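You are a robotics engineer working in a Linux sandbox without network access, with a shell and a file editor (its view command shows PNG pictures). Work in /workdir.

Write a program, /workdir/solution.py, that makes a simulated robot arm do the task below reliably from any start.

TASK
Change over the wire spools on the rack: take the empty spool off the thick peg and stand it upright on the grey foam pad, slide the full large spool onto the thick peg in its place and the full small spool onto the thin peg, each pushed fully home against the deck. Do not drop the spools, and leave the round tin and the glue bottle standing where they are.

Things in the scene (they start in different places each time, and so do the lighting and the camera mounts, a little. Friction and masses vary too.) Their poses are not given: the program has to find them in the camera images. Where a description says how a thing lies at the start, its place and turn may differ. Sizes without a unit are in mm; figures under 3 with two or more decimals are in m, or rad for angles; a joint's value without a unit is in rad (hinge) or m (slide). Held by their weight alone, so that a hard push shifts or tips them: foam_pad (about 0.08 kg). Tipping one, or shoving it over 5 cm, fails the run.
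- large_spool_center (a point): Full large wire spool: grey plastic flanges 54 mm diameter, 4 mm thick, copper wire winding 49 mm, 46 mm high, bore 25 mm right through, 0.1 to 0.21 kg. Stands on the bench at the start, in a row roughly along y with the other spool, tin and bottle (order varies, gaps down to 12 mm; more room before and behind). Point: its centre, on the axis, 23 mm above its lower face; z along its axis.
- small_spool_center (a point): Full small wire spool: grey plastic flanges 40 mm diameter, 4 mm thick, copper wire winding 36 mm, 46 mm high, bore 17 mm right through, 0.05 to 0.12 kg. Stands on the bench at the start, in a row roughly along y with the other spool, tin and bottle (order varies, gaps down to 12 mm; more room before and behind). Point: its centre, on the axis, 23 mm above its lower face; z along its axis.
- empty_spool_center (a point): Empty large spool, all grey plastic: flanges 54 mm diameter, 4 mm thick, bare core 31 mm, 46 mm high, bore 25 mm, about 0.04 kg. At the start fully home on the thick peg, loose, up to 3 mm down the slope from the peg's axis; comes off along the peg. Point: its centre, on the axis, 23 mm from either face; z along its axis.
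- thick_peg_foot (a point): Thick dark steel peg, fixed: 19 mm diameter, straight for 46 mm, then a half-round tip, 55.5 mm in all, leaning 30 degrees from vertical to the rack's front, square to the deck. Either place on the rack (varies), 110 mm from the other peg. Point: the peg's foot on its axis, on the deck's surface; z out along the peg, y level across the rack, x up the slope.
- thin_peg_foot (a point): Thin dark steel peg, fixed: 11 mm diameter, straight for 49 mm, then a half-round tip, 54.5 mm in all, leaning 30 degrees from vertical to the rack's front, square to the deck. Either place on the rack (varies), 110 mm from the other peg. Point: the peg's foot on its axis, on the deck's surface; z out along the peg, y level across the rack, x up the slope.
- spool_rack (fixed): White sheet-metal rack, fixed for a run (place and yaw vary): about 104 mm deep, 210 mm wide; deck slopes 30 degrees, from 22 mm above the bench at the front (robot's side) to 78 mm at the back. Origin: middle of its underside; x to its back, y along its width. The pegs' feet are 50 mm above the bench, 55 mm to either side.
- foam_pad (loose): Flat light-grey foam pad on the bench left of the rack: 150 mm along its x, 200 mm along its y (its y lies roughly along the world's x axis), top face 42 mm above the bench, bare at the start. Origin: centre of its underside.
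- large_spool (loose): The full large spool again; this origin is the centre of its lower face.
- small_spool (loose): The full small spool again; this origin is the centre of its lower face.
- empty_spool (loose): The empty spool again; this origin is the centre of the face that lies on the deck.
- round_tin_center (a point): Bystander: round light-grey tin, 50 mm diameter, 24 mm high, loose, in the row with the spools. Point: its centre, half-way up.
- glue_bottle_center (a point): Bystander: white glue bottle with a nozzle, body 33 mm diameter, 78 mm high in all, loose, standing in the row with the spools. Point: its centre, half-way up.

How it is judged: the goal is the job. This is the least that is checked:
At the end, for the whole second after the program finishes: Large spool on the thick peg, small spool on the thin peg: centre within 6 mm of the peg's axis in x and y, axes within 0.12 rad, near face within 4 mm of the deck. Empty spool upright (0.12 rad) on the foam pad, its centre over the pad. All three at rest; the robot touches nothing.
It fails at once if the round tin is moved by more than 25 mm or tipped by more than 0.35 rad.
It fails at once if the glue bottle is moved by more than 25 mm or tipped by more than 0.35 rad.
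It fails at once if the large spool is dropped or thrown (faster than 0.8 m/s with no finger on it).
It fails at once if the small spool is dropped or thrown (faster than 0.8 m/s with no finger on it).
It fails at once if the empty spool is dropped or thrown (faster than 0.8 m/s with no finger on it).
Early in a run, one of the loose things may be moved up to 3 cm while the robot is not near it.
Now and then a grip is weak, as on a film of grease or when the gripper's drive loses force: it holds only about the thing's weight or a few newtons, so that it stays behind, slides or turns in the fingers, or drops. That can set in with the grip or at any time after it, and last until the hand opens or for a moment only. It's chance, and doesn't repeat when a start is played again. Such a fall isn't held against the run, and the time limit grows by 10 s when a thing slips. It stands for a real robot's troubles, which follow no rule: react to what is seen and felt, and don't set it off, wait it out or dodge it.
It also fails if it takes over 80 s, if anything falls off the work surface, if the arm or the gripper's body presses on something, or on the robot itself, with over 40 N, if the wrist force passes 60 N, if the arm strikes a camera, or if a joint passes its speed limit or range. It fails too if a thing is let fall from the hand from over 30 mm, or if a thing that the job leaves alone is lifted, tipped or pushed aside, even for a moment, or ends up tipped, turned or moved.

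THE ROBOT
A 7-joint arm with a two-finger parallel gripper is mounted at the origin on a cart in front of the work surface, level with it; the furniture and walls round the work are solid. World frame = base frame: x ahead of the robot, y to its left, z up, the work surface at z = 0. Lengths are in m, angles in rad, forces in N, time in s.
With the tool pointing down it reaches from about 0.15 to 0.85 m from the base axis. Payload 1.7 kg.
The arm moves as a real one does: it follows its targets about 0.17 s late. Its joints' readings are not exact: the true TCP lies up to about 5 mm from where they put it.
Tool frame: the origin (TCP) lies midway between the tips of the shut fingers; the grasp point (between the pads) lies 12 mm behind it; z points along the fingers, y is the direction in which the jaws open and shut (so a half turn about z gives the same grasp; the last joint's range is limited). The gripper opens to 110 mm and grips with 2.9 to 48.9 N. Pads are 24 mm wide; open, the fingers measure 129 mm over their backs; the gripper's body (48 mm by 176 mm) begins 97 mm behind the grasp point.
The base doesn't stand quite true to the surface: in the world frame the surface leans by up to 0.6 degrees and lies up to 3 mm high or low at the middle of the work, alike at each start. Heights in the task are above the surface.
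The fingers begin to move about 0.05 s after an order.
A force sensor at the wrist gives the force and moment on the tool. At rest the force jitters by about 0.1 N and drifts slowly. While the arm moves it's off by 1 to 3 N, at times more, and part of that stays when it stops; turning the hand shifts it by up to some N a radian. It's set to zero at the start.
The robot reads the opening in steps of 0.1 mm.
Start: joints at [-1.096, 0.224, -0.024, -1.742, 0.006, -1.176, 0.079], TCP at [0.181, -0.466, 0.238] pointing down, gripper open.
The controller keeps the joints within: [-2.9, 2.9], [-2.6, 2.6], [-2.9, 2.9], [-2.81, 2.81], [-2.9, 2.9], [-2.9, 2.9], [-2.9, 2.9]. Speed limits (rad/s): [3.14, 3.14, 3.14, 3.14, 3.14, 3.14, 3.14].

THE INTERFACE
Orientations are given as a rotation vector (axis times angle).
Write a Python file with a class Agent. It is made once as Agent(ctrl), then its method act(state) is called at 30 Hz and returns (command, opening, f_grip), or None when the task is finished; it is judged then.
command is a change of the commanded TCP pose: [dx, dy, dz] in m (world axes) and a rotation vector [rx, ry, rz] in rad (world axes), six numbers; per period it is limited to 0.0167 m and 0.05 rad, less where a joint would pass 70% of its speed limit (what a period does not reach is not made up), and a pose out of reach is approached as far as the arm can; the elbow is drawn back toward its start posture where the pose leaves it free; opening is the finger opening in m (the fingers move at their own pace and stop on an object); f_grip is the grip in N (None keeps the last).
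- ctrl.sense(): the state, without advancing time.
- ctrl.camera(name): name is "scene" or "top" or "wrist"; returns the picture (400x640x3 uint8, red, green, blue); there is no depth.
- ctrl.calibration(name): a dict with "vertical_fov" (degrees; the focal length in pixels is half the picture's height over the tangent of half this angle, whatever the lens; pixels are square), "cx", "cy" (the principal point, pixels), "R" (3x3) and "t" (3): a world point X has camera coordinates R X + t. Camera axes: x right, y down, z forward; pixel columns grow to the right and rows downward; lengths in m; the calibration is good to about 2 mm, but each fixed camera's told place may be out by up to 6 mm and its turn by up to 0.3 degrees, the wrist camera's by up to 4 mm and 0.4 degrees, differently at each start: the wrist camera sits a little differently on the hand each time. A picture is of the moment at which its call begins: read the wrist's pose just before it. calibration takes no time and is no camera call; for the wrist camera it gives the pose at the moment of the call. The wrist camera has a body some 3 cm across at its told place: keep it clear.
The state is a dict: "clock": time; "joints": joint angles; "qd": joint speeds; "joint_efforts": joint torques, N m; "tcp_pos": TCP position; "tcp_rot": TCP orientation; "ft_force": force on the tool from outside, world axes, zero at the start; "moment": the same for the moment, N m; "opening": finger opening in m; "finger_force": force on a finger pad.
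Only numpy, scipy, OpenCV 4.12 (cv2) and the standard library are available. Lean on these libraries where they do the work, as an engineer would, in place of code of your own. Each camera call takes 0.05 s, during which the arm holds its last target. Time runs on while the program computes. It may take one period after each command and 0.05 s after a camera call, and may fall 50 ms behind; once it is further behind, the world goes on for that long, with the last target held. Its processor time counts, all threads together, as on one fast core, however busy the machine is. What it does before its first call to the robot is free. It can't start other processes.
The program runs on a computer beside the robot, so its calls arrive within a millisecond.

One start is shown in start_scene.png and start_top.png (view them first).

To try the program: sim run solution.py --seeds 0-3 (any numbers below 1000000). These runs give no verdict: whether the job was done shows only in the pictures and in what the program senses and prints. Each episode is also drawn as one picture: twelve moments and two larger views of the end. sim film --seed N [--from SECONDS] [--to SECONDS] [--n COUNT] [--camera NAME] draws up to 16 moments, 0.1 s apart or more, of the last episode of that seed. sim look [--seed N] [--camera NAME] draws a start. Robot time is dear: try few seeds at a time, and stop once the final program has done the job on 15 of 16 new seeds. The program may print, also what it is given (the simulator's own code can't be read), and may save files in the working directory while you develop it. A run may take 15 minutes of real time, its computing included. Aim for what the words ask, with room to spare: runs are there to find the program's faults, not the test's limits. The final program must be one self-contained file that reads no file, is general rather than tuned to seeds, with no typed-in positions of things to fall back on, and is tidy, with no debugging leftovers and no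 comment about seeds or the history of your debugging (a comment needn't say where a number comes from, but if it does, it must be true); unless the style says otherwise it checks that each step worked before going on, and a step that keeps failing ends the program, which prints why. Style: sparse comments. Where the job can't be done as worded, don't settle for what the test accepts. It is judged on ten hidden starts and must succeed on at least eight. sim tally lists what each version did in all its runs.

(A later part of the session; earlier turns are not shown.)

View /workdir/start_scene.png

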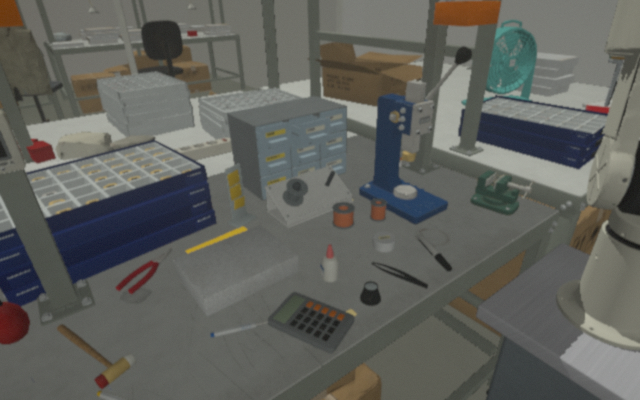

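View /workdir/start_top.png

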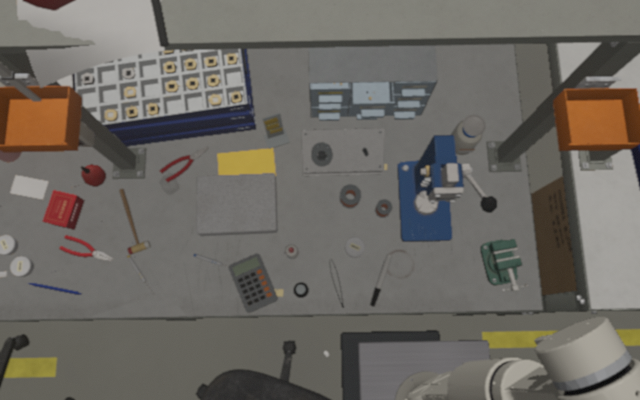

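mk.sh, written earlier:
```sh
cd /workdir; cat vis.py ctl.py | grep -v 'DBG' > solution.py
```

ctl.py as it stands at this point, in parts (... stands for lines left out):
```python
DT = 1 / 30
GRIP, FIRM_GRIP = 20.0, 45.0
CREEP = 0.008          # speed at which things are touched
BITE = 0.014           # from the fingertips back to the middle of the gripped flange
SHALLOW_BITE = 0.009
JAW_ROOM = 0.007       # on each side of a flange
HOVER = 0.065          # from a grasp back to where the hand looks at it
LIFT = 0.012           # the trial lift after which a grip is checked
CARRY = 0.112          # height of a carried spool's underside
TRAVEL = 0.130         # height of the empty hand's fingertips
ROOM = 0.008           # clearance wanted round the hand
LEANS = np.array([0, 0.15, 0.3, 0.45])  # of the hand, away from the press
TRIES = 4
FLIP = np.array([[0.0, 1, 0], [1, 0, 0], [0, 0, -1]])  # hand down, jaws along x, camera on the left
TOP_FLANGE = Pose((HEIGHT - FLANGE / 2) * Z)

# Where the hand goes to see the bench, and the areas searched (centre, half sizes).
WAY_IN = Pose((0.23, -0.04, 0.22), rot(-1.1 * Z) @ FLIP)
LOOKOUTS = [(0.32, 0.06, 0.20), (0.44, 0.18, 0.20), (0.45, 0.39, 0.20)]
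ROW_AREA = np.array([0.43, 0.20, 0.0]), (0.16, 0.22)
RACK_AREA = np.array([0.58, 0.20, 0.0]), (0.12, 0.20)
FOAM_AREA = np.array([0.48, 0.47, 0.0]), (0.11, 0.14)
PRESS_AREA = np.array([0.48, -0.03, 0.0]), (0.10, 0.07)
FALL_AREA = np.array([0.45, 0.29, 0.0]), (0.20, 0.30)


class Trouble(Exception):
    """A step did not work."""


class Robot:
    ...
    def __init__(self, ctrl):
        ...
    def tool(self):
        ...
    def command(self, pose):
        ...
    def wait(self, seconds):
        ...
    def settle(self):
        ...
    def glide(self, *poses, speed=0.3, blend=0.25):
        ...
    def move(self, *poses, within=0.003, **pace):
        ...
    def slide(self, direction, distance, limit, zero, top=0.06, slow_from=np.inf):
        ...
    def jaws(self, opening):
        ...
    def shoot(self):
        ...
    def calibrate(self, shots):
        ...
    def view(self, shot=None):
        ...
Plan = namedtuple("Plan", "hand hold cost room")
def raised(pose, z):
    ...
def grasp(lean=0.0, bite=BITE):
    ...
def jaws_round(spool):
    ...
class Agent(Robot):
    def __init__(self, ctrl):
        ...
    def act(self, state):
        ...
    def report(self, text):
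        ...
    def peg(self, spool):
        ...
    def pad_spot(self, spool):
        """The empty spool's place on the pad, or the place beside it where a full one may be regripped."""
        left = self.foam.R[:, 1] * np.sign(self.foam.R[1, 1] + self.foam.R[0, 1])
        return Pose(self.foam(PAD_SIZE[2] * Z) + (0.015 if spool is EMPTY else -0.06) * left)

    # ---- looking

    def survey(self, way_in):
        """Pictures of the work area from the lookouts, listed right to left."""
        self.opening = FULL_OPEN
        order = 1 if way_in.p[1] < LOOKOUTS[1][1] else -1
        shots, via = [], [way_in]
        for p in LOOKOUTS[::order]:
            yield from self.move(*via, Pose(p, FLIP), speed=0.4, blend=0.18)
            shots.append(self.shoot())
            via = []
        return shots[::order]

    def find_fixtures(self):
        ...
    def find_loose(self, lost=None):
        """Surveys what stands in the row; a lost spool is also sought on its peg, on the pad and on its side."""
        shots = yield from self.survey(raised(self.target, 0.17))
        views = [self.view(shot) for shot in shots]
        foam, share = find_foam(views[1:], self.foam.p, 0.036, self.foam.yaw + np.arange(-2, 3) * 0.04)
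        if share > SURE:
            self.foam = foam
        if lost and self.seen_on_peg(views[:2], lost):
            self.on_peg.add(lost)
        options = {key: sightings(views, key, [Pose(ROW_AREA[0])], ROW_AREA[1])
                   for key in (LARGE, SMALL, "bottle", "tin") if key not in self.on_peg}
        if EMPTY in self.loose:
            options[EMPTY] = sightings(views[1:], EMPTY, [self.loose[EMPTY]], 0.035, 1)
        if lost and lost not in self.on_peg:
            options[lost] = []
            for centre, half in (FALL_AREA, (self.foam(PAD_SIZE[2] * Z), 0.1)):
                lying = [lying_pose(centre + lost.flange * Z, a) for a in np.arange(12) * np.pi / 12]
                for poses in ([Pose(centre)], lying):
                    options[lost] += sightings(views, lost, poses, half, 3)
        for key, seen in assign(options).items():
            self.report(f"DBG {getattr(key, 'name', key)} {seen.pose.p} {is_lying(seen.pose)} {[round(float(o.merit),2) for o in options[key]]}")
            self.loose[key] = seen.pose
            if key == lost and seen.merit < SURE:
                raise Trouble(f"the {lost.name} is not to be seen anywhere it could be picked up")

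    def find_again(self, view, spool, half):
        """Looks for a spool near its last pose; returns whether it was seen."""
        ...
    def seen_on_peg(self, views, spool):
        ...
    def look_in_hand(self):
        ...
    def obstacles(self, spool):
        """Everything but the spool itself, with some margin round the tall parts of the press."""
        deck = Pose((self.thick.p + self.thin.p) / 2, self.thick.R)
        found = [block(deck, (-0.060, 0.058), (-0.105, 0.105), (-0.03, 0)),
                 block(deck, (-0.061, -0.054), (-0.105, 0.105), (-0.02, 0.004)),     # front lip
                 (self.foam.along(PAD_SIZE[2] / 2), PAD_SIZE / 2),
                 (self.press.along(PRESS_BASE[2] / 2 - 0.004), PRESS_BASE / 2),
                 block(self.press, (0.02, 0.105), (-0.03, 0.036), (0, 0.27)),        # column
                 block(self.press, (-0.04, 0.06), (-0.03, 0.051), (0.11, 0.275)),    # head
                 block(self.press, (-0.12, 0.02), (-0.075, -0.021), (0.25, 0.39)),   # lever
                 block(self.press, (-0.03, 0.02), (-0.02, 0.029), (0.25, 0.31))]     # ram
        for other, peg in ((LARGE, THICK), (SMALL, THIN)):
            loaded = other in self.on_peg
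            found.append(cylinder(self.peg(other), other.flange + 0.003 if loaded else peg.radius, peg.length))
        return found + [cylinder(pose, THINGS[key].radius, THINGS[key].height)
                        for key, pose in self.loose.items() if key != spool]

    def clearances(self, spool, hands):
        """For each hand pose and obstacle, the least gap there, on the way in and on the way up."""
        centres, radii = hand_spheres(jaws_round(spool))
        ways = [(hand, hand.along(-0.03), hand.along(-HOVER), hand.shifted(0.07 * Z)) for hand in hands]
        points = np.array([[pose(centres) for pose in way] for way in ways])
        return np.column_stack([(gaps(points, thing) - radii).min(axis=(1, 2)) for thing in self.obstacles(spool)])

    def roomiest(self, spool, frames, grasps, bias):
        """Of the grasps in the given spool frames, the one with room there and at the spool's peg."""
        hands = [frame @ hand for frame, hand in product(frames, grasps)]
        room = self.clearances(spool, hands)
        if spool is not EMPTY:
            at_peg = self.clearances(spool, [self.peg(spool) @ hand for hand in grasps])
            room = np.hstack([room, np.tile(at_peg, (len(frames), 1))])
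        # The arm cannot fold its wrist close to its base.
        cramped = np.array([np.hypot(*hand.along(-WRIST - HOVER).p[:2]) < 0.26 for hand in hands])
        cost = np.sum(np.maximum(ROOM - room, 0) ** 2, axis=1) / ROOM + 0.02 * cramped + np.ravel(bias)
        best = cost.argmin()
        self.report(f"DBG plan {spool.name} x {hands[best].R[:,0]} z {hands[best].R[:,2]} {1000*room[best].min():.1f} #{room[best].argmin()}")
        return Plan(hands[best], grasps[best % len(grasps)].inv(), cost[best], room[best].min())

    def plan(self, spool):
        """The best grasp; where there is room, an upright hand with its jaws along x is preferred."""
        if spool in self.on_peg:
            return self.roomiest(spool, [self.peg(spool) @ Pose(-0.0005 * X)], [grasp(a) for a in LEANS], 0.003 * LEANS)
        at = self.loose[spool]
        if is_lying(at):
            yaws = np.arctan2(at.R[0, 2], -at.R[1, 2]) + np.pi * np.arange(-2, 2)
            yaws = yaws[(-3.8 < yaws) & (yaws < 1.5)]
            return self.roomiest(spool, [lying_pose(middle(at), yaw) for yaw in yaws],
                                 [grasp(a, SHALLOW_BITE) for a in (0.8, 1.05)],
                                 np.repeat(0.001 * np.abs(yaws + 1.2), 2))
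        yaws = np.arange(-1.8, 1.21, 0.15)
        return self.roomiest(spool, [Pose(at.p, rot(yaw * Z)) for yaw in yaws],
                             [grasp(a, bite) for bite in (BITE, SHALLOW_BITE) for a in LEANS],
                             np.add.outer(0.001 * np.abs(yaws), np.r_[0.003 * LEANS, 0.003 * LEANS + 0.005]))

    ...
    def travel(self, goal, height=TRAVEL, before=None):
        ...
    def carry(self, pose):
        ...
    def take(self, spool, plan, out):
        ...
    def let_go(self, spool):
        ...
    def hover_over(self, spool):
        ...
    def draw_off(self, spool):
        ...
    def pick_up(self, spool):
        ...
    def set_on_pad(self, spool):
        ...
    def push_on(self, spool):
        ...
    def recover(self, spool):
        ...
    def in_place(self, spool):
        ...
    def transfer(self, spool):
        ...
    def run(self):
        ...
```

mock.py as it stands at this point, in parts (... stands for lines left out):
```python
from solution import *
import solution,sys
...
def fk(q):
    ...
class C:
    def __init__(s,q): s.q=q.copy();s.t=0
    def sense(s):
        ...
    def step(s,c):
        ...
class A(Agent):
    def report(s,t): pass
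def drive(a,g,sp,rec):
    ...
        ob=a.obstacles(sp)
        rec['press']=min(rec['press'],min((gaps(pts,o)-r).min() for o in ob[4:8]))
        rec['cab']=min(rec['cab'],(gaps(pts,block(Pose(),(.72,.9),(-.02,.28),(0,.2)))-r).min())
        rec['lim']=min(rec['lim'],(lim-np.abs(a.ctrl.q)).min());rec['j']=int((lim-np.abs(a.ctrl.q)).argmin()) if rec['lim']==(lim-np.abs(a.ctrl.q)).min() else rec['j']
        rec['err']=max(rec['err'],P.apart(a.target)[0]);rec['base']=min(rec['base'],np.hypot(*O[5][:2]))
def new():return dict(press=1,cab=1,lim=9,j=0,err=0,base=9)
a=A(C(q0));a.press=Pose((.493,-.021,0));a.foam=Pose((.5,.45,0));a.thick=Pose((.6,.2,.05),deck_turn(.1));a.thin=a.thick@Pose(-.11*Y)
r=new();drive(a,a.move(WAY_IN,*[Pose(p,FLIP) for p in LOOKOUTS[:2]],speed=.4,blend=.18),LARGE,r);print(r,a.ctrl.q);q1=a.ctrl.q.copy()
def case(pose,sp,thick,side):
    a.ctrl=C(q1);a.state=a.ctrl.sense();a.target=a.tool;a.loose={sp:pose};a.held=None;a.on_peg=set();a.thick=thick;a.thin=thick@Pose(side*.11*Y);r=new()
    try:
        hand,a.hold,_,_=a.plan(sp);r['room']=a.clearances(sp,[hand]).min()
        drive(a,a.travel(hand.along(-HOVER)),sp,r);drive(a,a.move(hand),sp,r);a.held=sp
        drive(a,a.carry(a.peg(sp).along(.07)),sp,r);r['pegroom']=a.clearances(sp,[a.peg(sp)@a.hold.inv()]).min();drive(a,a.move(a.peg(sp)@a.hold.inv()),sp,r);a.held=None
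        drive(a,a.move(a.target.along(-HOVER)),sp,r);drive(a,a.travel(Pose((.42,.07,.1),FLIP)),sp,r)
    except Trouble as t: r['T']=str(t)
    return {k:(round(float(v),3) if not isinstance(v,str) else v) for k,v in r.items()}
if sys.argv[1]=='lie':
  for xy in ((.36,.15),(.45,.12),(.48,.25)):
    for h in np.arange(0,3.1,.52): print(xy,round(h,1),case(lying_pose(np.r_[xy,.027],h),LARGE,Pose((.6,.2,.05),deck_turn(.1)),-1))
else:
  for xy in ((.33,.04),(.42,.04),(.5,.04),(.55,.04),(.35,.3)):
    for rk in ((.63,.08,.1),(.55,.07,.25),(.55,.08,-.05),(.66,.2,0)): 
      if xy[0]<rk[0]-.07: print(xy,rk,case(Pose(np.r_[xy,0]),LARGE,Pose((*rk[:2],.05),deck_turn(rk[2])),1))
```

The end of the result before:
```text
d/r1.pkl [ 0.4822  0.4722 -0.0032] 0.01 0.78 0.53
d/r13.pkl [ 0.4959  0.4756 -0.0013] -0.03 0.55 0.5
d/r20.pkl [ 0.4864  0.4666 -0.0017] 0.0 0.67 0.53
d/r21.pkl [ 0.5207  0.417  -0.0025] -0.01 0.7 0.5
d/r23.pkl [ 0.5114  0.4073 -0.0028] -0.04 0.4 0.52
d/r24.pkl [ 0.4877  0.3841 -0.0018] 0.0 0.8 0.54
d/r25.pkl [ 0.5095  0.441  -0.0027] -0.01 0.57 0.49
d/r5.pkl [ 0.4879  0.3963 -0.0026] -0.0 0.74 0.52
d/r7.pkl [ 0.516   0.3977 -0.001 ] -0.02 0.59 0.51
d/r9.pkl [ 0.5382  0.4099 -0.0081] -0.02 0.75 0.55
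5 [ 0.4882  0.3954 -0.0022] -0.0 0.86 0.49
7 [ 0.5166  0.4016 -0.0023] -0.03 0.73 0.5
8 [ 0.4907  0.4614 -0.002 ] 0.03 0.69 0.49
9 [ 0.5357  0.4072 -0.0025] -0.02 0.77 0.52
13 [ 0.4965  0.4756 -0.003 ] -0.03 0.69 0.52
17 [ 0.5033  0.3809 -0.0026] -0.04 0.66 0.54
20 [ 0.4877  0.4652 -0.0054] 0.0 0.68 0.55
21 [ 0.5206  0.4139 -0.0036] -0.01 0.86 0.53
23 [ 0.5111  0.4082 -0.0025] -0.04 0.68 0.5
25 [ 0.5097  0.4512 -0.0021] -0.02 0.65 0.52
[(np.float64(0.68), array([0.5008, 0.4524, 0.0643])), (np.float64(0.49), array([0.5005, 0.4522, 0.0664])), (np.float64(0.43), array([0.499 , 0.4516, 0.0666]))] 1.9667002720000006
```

```bash
cd /workdir; sim run solution.py --seeds 100-103; cat > ends.py <<'E'
import sys,glob,cv2,numpy as np,os
o=[]
for s in sys.argv[1:]:
    im=cv2.imread(max(glob.glob(f'pics/film_*_{s}.png'),key=os.path.getmtime))
    first=cv2.resize(im[:225,:300][50:190,70:260],(610,450),interpolation=cv2.INTER_CUBIC);last=cv2.resize(im[450:675,900:][50:190,70:260],(610,450),interpolation=cv2.INTER_CUBIC)
    o.append(cv2.putText(np.hstack([first,last,im[675:,100:480],im[675:,720:1100]]),s,(5,30),0,1,(0,255,0),2))
cv2.imwrite('m.png',np.vstack(o))
E
python3 ends.py 100 101 102 103
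```

View /workdir/m.png

```text
seed 100: ran (50.18 s, 1.43 s of it while the program computed)
  peaks (forces smoothed over 0.04 s; joint_speed as a share of its limit): {'wrist_N': 15.97, 'joint_speed': 0.4}
  printed:
     21.4 s  The empty spool is in place.
     36.9 s  The large spool is in place.
     48.8 s  The small spool is in place.
seed 101: ran (50.6 s, 1.35 s of it while the program computed)
  peaks (forces smoothed over 0.04 s; joint_speed as a share of its limit): {'wrist_N': 17.75, 'joint_speed': 0.43}
  printed:
     21.6 s  The empty spool is in place.
     37.3 s  The large spool is in place.
     49.2 s  The small spool is in place.
seed 102: ran (51.53 s, 1.41 s of it while the program computed)
  peaks (forces smoothed over 0.04 s; joint_speed as a share of its limit): {'wrist_N': 14.83, 'joint_speed': 0.48}
  printed:
     22.6 s  The empty spool is in place.
     38.3 s  The large spool is in place.
     50.2 s  The small spool is in place.
seed 103: ran (50.98 s, 1.36 s of it while the program computed)
  peaks (forces smoothed over 0.04 s; joint_speed as a share of its limit): {'wrist_N': 13.51, 'joint_speed': 0.48}
  printed:
     21.8 s  The empty spool is in place.
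     37.3 s  The large spool is in place.
     49.6 s  The small spool is in place.
seed 100 drawn, picture: /workdir/pics/film_31_100.png
seed 101 drawn, picture: /workdir/pics/film_31_101.png
seed 102 drawn, picture: /workdir/pics/film_31_102.png
seed 103 drawn, picture: /workdir/pics/film_31_103.png
4 run
```

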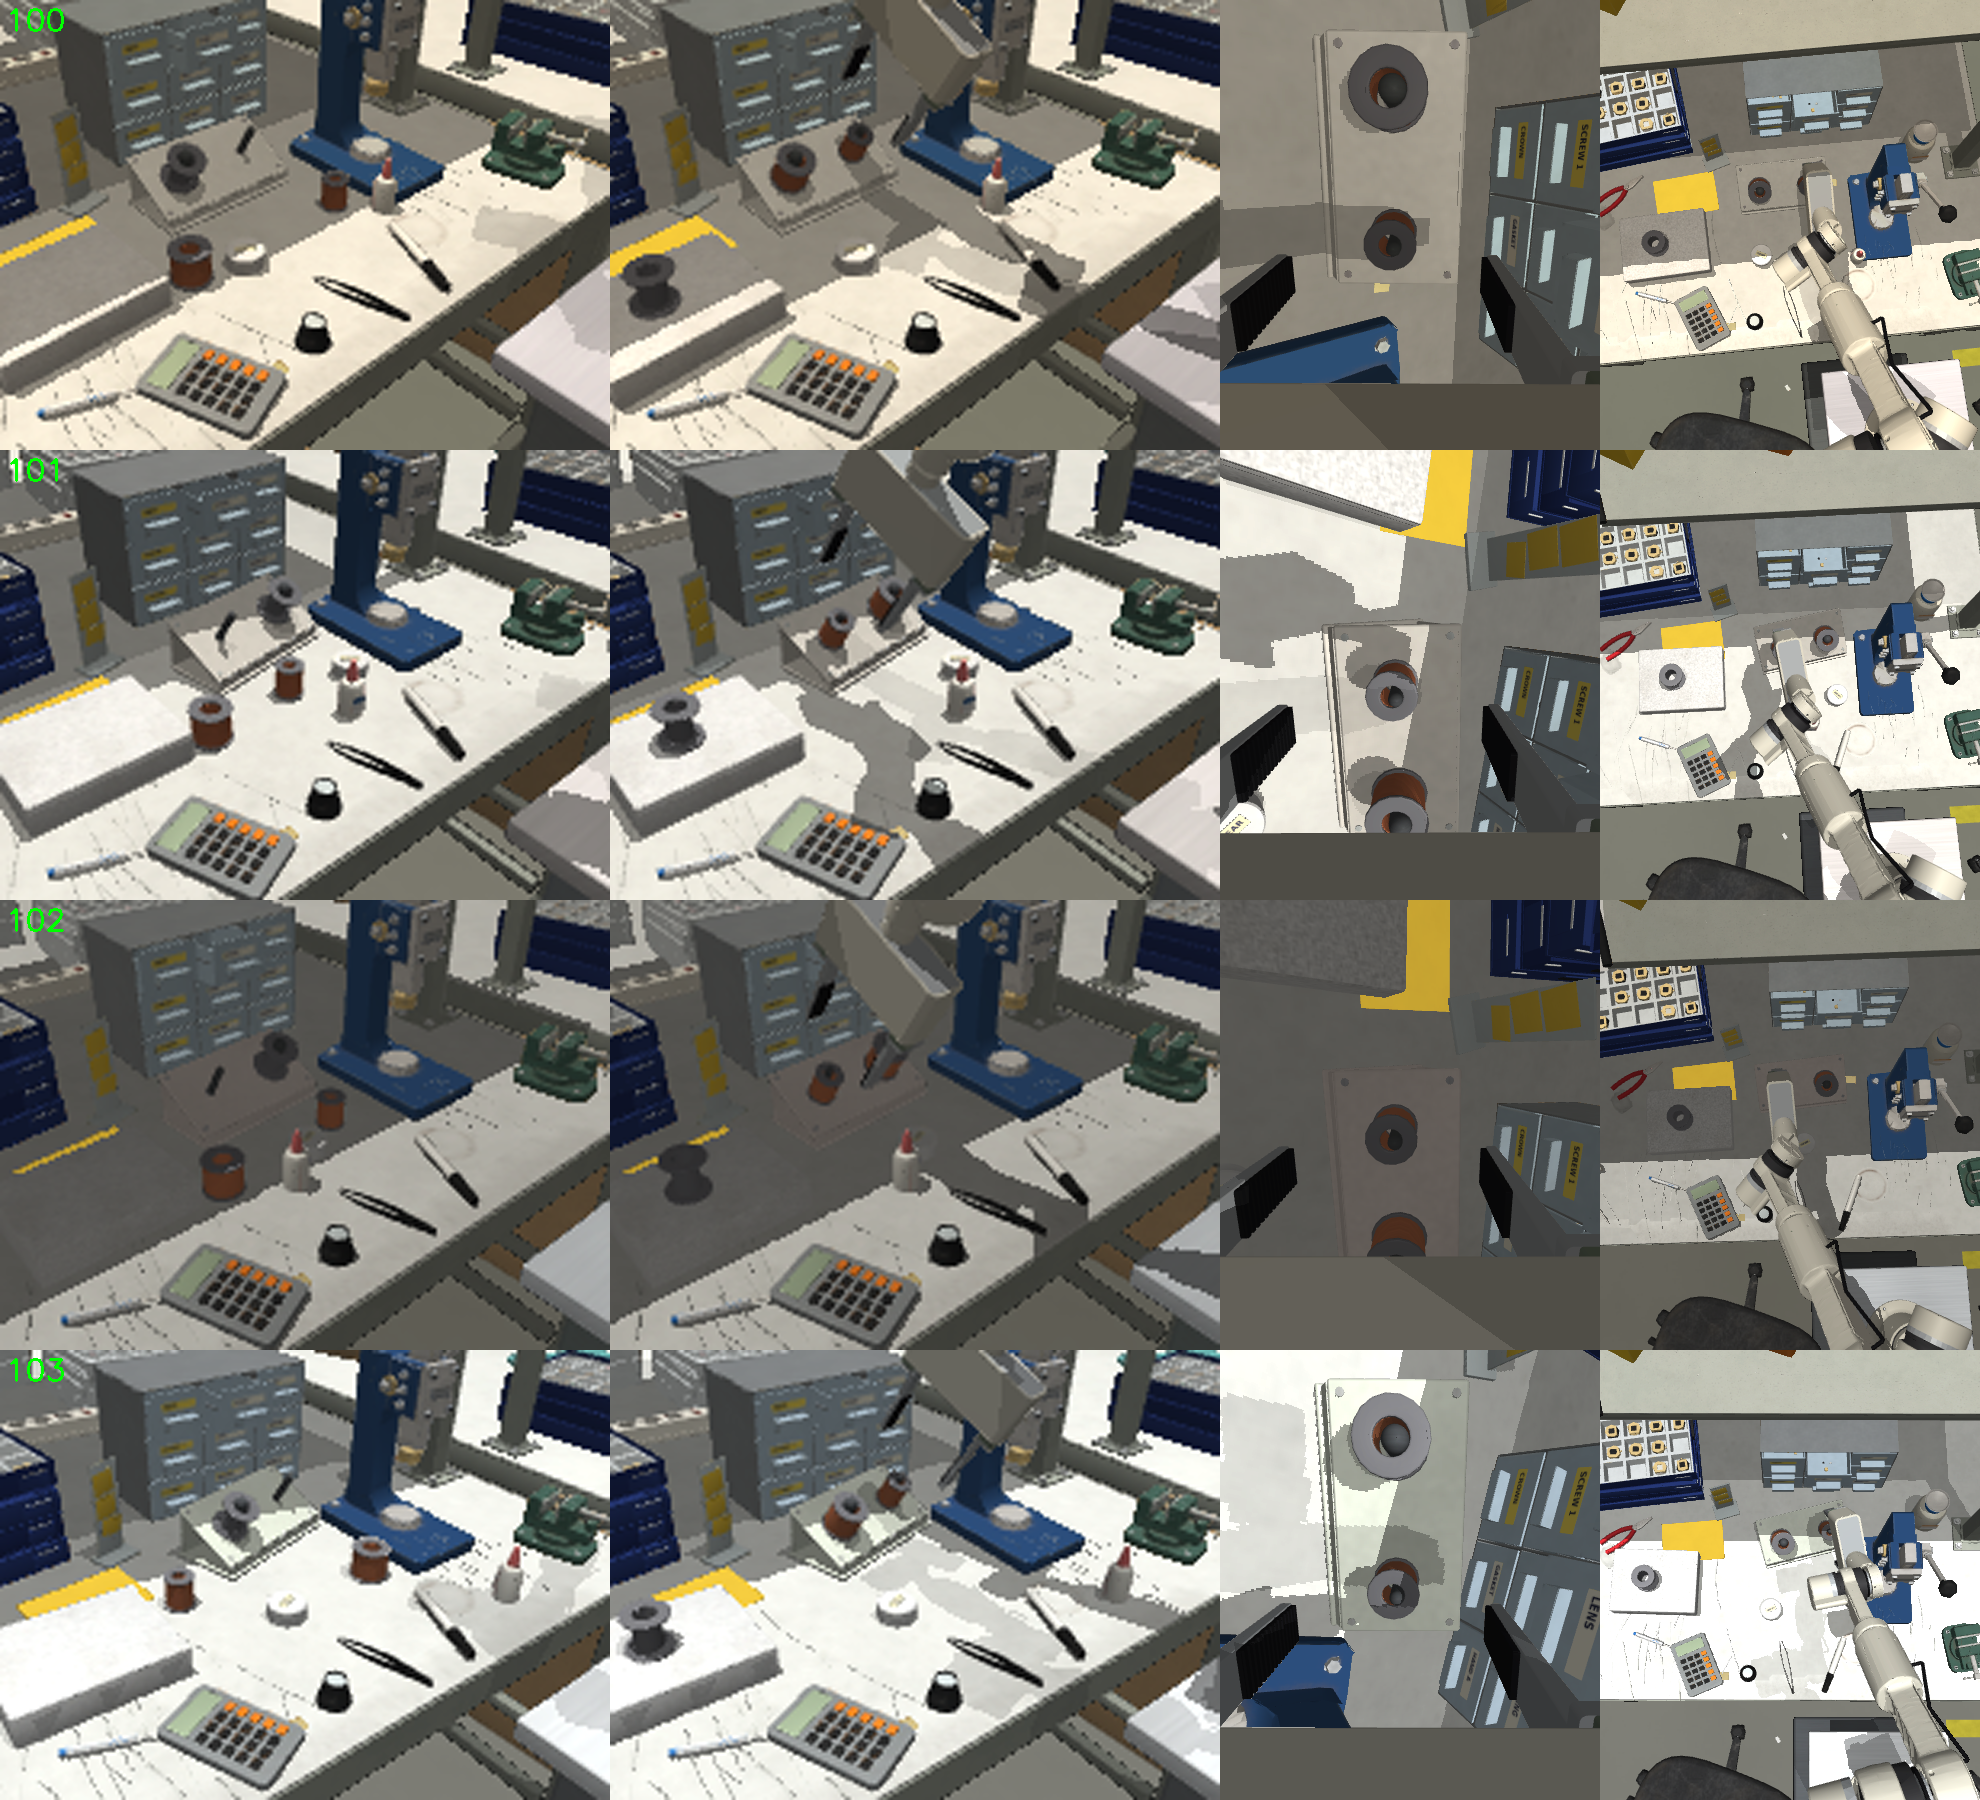

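```bash
cd /workdir; n0=$(ls pics/look_* | wc -l); for s in 103 $(seq 200 270); do sim look --seed $s --camera top >/dev/null; done; python3 -c "
import cv2,numpy as np
ims=[cv2.imread(f'pics/look_{i}.png') for i in range($n0+1,$n0+73)]
lab=[103]+list(range(200,271))
t=[cv2.putText(cv2.resize(i[105:310,215:495],None,fx=1.18,fy=1.18,interpolation=cv2.INTER_CUBIC),str(l),(2,14),0,.5,(0,255,0),1) for i,l in zip(ims,lab)]
for j in (0,1): cv2.imwrite(f'm{j}.png',np.vstack([np.hstack(t[k:k+6]) for k in range(36*j,36*j+36,6)]))"
```

View /workdir/m0.png

View /workdir/m1.png

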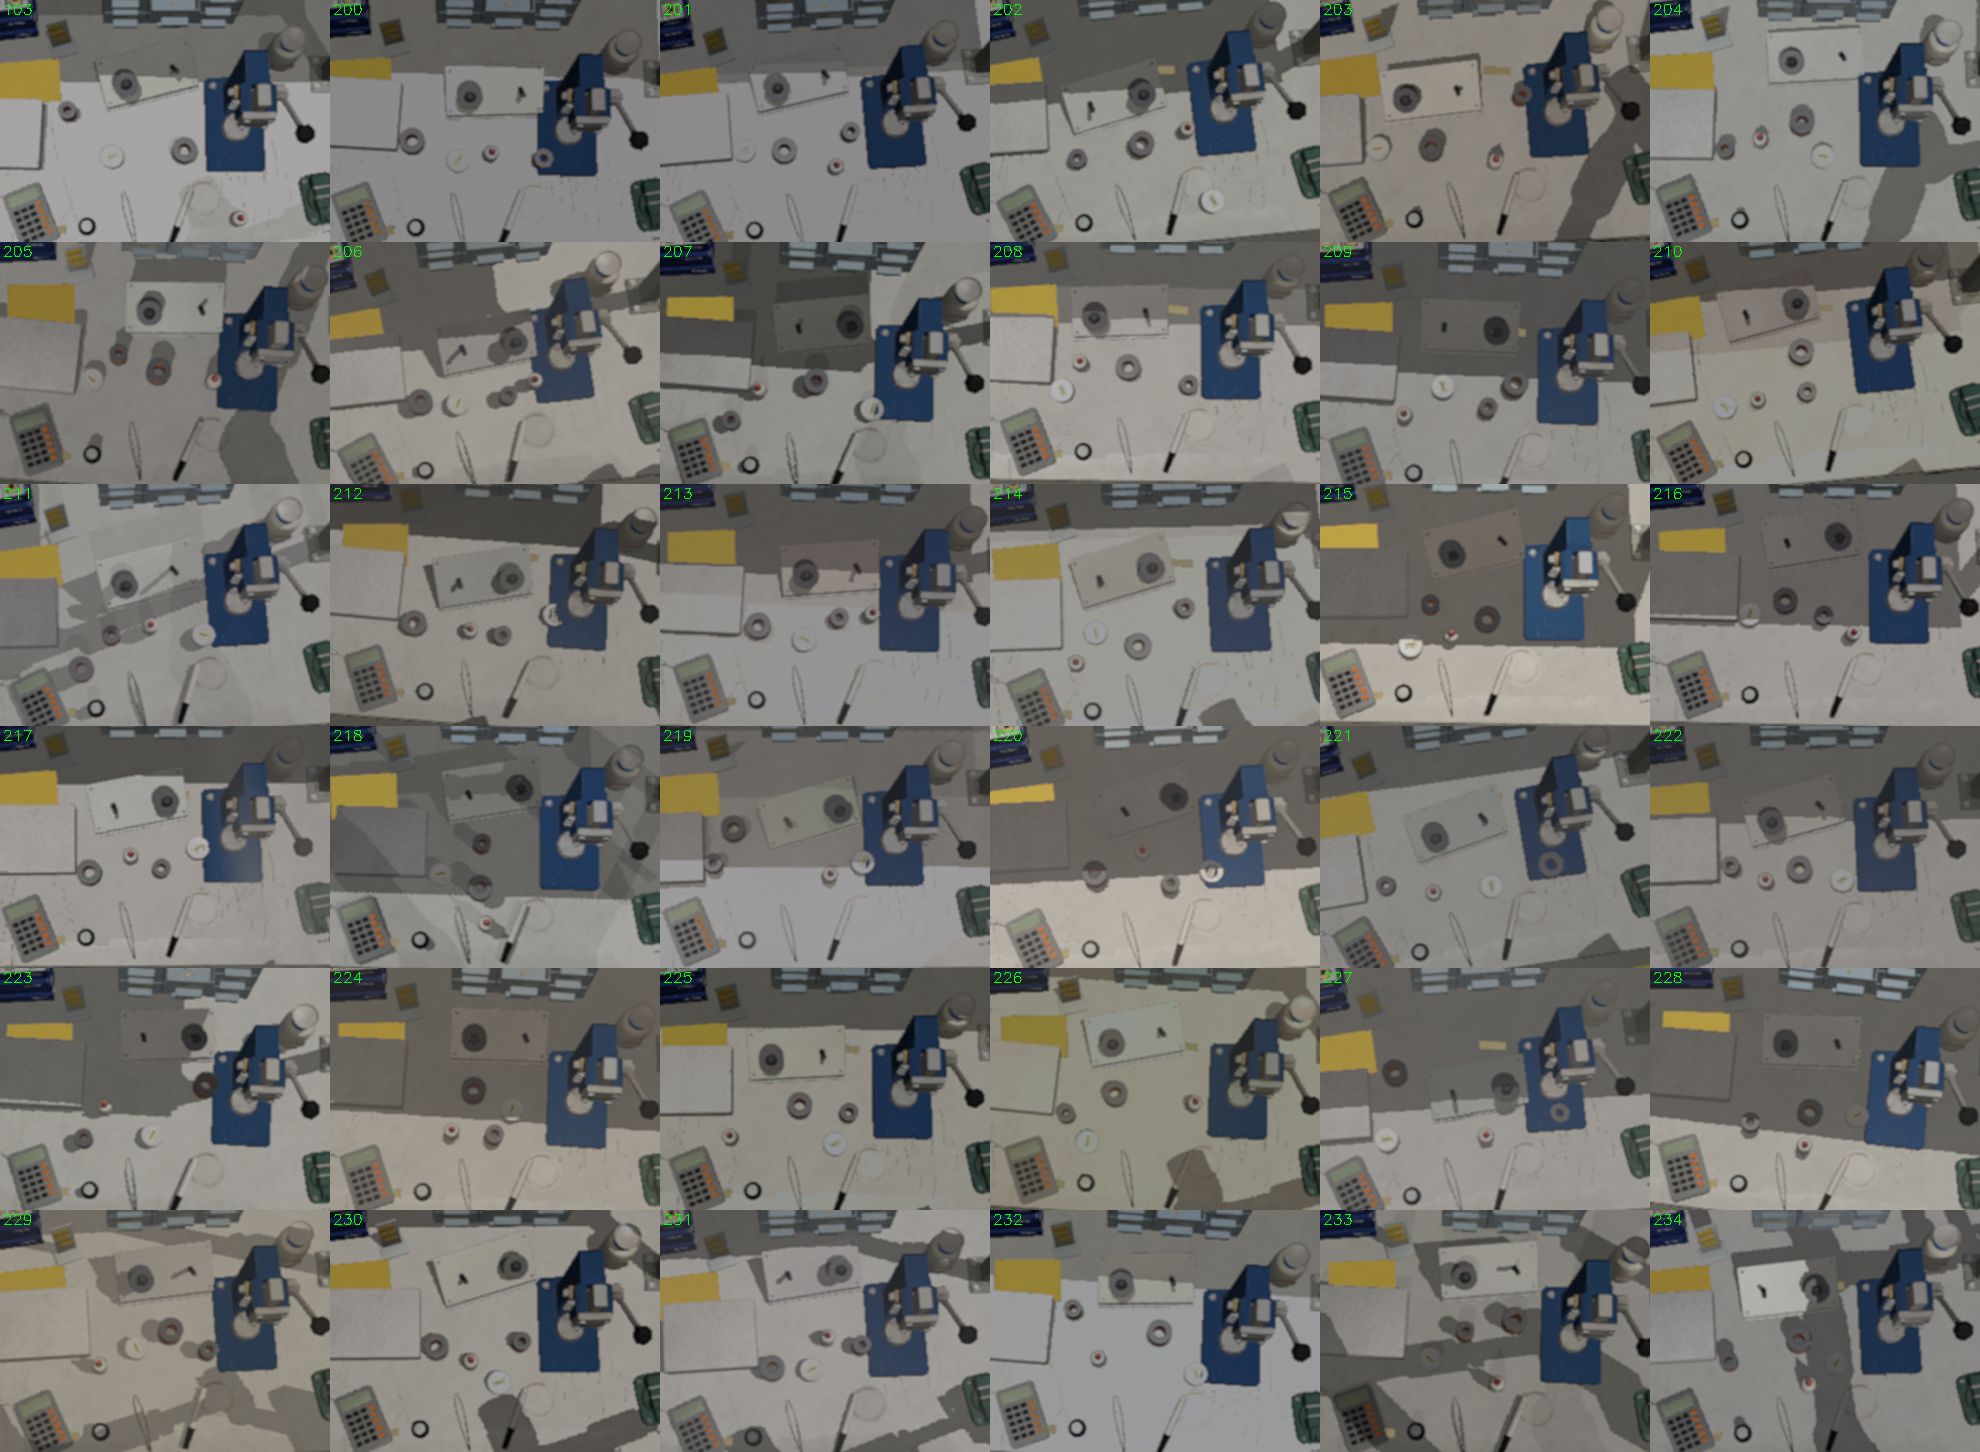

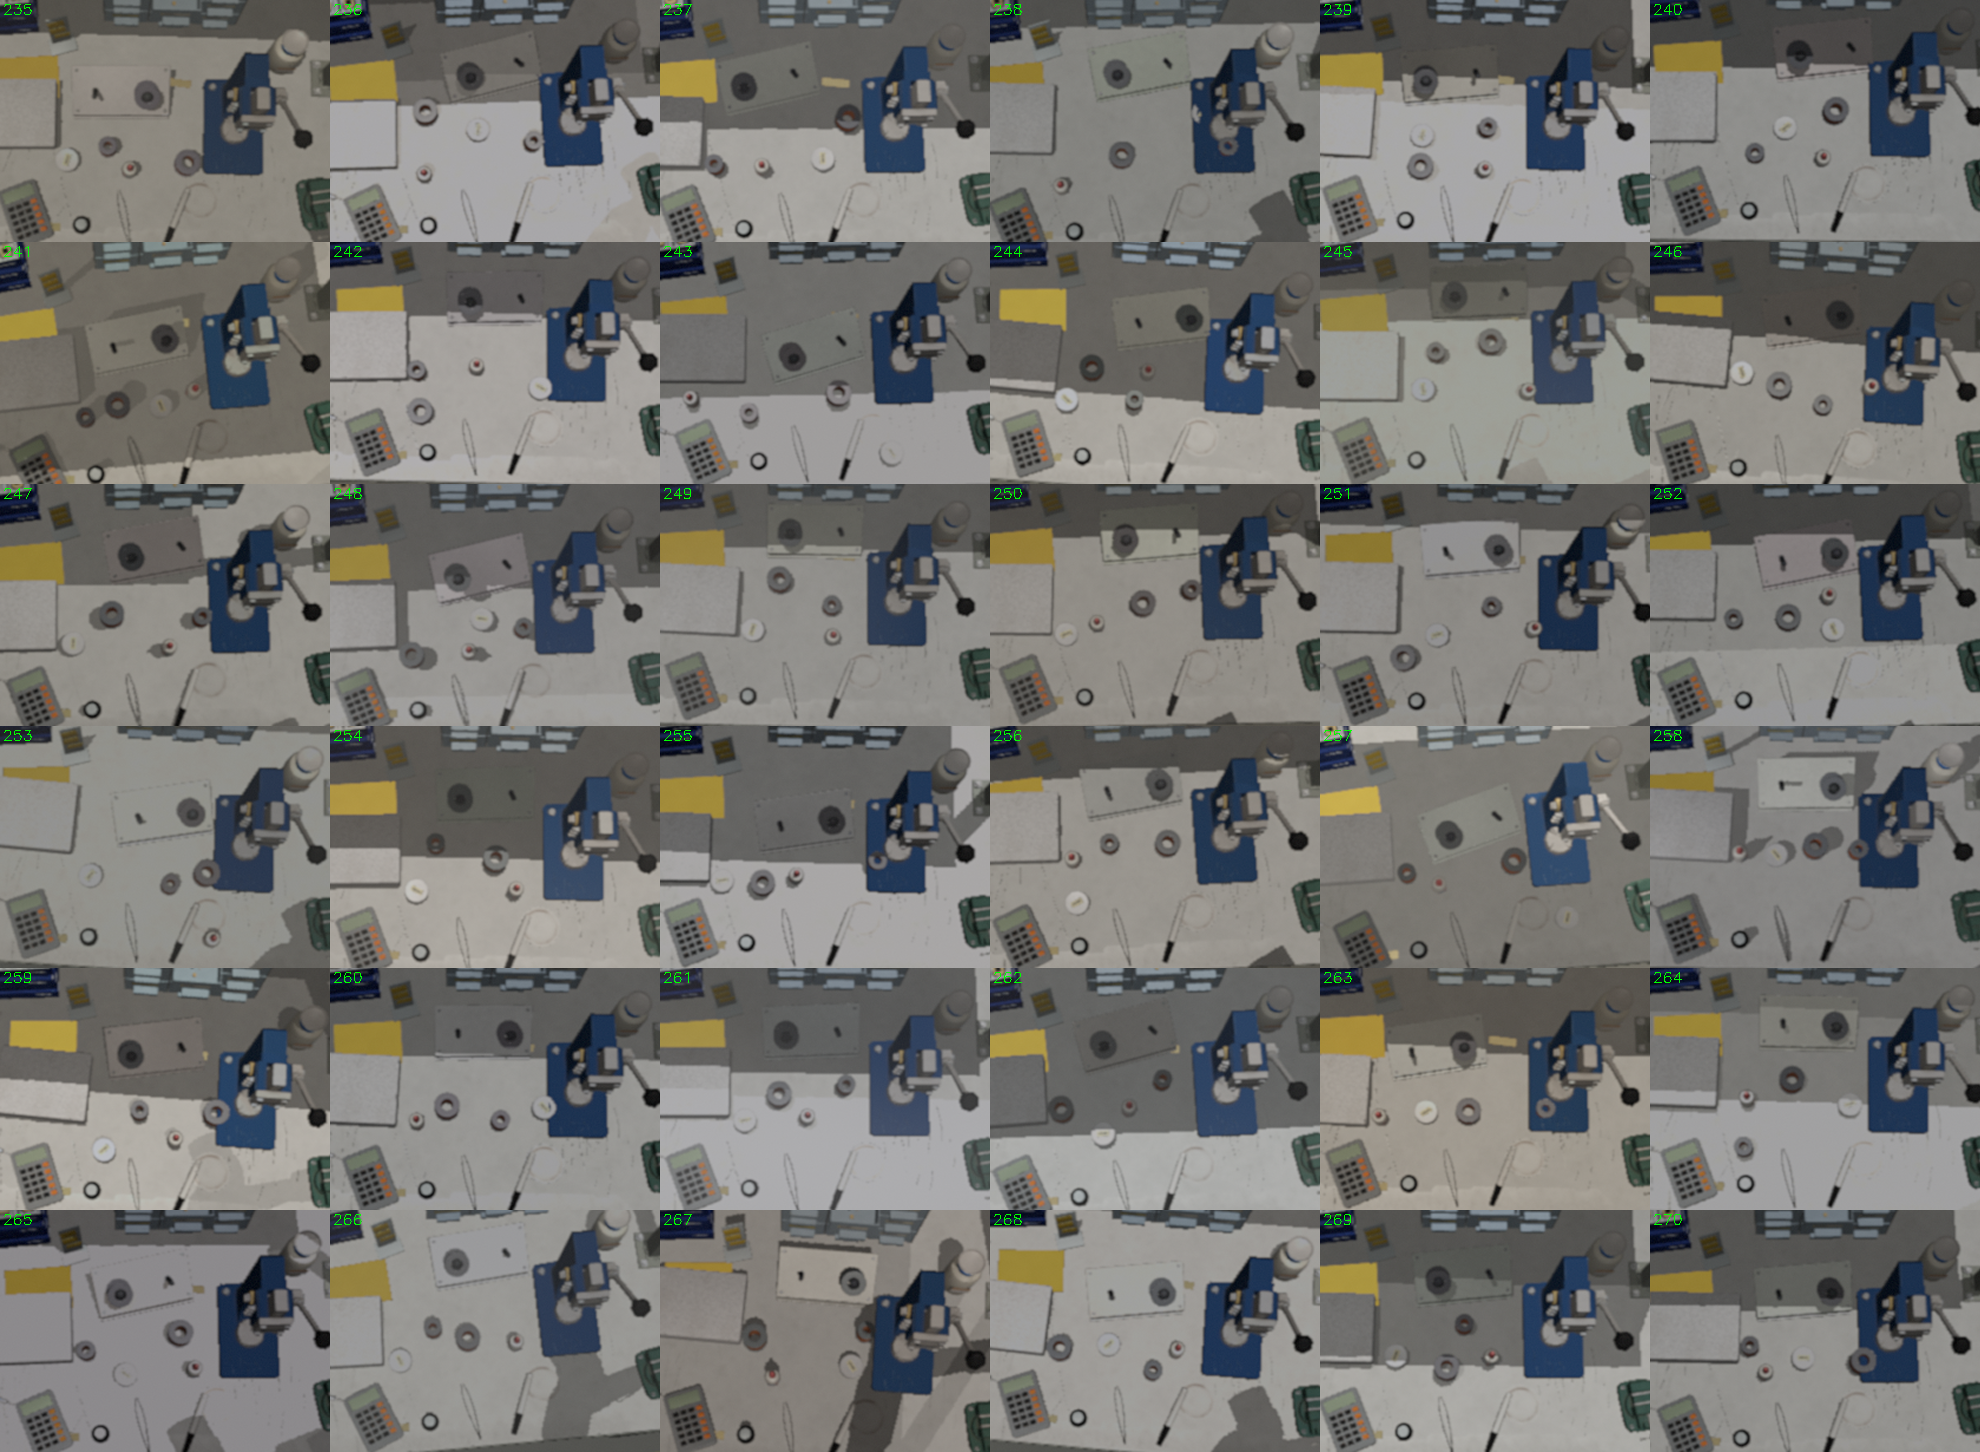

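```bash
cd /workdir; n0=$(ls pics/look_* | wc -l); for s in 221 227 238 263; do sim look --seed $s --camera scene >/dev/null; done; python3 -c "
import cv2,numpy as np
r=[cv2.resize(cv2.imread(f'pics/look_{i}.png')[110:270,280:480],None,fx=4,fy=4,interpolation=cv2.INTER_CUBIC) for i in range($n0+1,$n0+5)]
cv2.imwrite('m.png',np.vstack([np.hstack(r[:2]),np.hstack(r[2:])]))"
python3 - <<'E'
s=open('ctl.py').read()
s=s.replace("LEANS = np.array([0, 0.15, 0.3, 0.45])  # of the hand, away from the press","LEANS = np.arange(6) * 0.15  # of the hand, away from the press")
s=s.replace("np.array([0.43, 0.20, 0.0]), (0.16, 0.22)","np.array([0.43, 0.18, 0.0]), (0.18, 0.27)").replace("np.array([0.58, 0.20, 0.0]), (0.12, 0.20)","np.array([0.56, 0.20, 0.0]), (0.14, 0.20)").replace("np.array([0.45, 0.29, 0.0]), (0.20, 0.30)","np.array([0.45, 0.26, 0.0]), (0.20, 0.34)").replace("(0.11, 0.14)","(0.12, 0.16)")
s=s.replace('''    def survey(self, way_in):
        """Pictures of the work area from the lookouts, listed right to left."""''','''    def survey(self, way_in, peek=False):
        """Pictures from the lookouts, right to left; a peek adds one of what the open fingers hide by the press."""''')
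s=s.replace("shots, via = [], [way_in]","shots, peeks, via = [], [], [way_in]").replace('''            via = []
        return shots[::order]''','''            via = []
            if peek and p == LOOKOUTS[0]:
                yield from self.jaws(0.01)
                peeks.append(self.shoot())
                self.opening = FULL_OPEN
        return shots[::order] + peeks''')
s=s.replace("self.survey(raised(self.target, 0.17))\n","self.survey(raised(self.target, 0.17), peek=True)\n")
s=s.replace("find_foam(views[1:], self.foam.p","find_foam(views[1:3], self.foam.p").replace("sightings(views[1:], EMPTY","sightings(views[1:3], EMPTY")
s=s.replace('''            self.loose[key] = seen.pose
            if key == lost and seen.merit < SURE:
                raise Trouble(f"the {lost.name} is not to be seen anywhere it could be picked up")
''','''            if key == lost and seen.merit < SURE:
                raise Trouble(f"the {lost.name} is not to be seen anywhere it could be picked up")
            if isinstance(key, Spool) or seen.merit > 0.33:
                self.loose[key] = seen.pose
''')
a=s.index("                 block(self.press, (0.02");b=s.index("        for other, peg in")
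s=s[:a]+'''                 block(self.press, (0.02, 0.105), (-0.03, 0.036), (0, 0.27)),        # column
                 block(self.press, (-0.04, 0.06), (-0.03, 0.051), (0.14, 0.275)),    # head
                 block(self.press, (-0.12, 0.02), (-0.075, -0.021), (0.25, 0.39)),   # lever
                 block(self.press, (-0.032, 0.02), (-0.02, 0.029), (0.08, 0.31)),    # ram
                 cylinder(self.press.shifted(-0.005 * X), 0.030, 0.038)]             # anvil
'''+s[b:]
a=s.index("        centres, radii = hand_spheres");b=s.index("    def roomiest")
s=s[:a]+'''        narrow, radii = hand_spheres(jaws_round(spool))
        wide, _ = hand_spheres(FULL_OPEN)
        points = np.array([(hand(narrow), hand(narrow - 0.03 * Z), hand(wide - HOVER * Z),
                            hand(narrow) + 0.06 * Z, hand(narrow) + 0.11 * Z) for hand in hands])
        return np.column_stack([(gaps(points, thing) - radii).min(axis=(1, 2)) for thing in self.obstacles(spool)])

'''+s[b:]
s=s.replace("yaws = np.arange(-1.8, 1.21, 0.15)","yaws = np.arange(-1.8, 1.0 + np.arctan2(at.p[1], at.p[0]), 0.15)  # as far as the last joint turns")
open('ctl.py','w').write(s)
s=open('mock.py').read()
s=s.replace("((.33,.04),(.42,.04),(.5,.04),(.55,.04),(.35,.3))","((.42,-.02),(.435,-.02),(.425,-.04),(.425,.01),(.45,.02),(.48,.03),(.55,.04),(.3,-.04),(.35,.3))").replace("((.63,.08,.1),(.55,.07,.25),(.55,.08,-.05),(.66,.2,0))","((.63,.08,.1),(.46,.08,.2))").replace("if xy[0]<rk[0]-.07:","if xy[0]<rk[0]-.07 or xy[1]<0:").replace("(.493,-.021,0)","(.495,-.0245,0)")
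s=s.replace("r['room']=","r['lean']=np.arccos(-hand.R[2,2]);r['yaw']=np.arctan2(hand.R[1,1],hand.R[0,1]);r['ob']=a.clearances(sp,[hand]).argmin();r['room']=")
open('mock.py','w').write(s)
E
bash mk.sh; python3 mock.py st
```

View /workdir/m.png

```text
{'press': np.float64(0.02030680967963328), 'cab': np.float64(0.22034906834201345), 'lim': np.float64(0.4696841897217965), 'j': 3, 'err': np.float64(0.0005331626372341853), 'base': np.float64(0.23946614951663284)} [-0.19  0.13  0.77 -1.98 -0.1  -1.07 -0.95]
(0.42, -0.02) (0.63, 0.08, 0.1) {'press': -0.005, 'cab': 0.067, 'lim': 0.191, 'j': 3.0, 'err': 0.002, 'base': 0.268, 'lean': 0.45, 'yaw': 0.9, 'ob': 5.0, 'room': -0.004, 'pegroom': 0.025}
(0.42, -0.02) (0.46, 0.08, 0.2) {'press': -0.0, 'cab': 0.212, 'lim': 0.176, 'j': 3.0, 'err': 0.003, 'base': 0.26, 'lean': 0.45, 'yaw': 0.9, 'ob': 5.0, 'room': -0.004, 'pegroom': 0.025}
(0.435, -0.02) (0.63, 0.08, 0.1) {'press': -0.008, 'cab': 0.067, 'lim': 0.134, 'j': 3.0, 'err': 0.002, 'base': 0.249, 'lean': 0.6, 'yaw': 0.9, 'ob': 5.0, 'room': -0.014, 'pegroom': 0.025}
(0.435, -0.02) (0.46, 0.08, 0.2) {'press': -0.006, 'cab': 0.212, 'lim': 0.134, 'j': 3.0, 'err': 0.003, 'base': 0.249, 'lean': 0.6, 'yaw': 0.9, 'ob': 5.0, 'room': -0.014, 'pegroom': 0.025}
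(0.425, -0.04) (0.63, 0.08, 0.1) {'press': -0.015, 'cab': 0.067, 'lim': 0.101, 'j': 3.0, 'err': 0.002, 'base': 0.232, 'lean': 0.6, 'yaw': 0.9, 'ob': 5.0, 'room': -0.009, 'pegroom': 0.025}
(0.425, -0.04) (0.46, 0.08, 0.2) {'press': -0.009, 'cab': 0.212, 'lim': 0.101, 'j': 3.0, 'err': 0.003, 'base': 0.232, 'lean': 0.6, 'yaw': 0.9, 'ob': 5.0, 'room': -0.009, 'pegroom': 0.025}
(0.425, 0.01) (0.63, 0.08, 0.1) {'press': 0.009, 'cab': 0.066, 'lim': 0.3, 'j': 3.0, 'err': 0.001, 'base': 0.322, 'lean': 0.3, 'yaw': 0.9, 'ob': 5.0, 'room': 0.0, 'pegroom': 0.024}
(0.45, 0.02) (0.63, 0.08, 0.1) {'press': -0.004, 'cab': 0.065, 'lim': 0.279, 'j': 3.0, 'err': 0.002, 'base': 0.309, 'lean': 0.45, 'yaw': 0.9, 'ob': 3.0, 'room': 0.006, 'pegroom': 0.023}
(0.48, 0.03) (0.63, 0.08, 0.1) {'press': -0.004, 'cab': 0.066, 'lim': 0.54, 'j': 3.0, 'err': 0.002, 'base': 0.408, 'lean': 0.3, 'yaw': 0.45, 'ob': 5.0, 'room': -0.001, 'pegroom': 0.024}
(0.55, 0.04) (0.63, 0.08, 0.1) {'press': 0.005, 'cab': 0.069, 'lim': 0.53, 'j': 3.0, 'err': 0.002, 'base': 0.393, 'lean': 0.15, 'yaw': -0.15, 'ob': 0.0, 'room': 0.005, 'pegroom': 0.025}
(0.3, -0.04) (0.63, 0.08, 0.1) {'press': 0.009, 'cab': 0.064, 'lim': 0.262, 'j': 3.0, 'err': 0.003, 'base': 0.292, 'lean': 0.0, 'yaw': 0.3, 'ob': 6.0, 'room': 0.009, 'pegroom': 0.012}
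(0.3, -0.04) (0.46, 0.08, 0.2) {'press': 0.009, 'cab': 0.212, 'lim': 0.091, 'j': 3.0, 'err': 0.036, 'base': 0.243, 'lean': 0.0, 'yaw': 0.3, 'ob': 6.0, 'room': 0.009, 'pegroom': 0.024}
(0.35, 0.3) (0.63, 0.08, 0.1) {'press': 0.012, 'cab': 0.065, 'lim': 0.535, 'j': 3.0, 'err': 0.003, 'base': 0.391, 'lean': 0.0, 'yaw': -0.0, 'ob': 2.0, 'room': 0.049, 'pegroom': 0.012}
(0.35, 0.3) (0.46, 0.08, 0.2) {'press': 0.02, 'cab': 0.212, 'lim': 0.091, 'j': 3.0, 'err': 0.036, 'base': 0.242, 'lean': 0.0, 'yaw': -0.0, 'ob': 2.0, 'room': 0.049, 'pegroom': 0.024}
```

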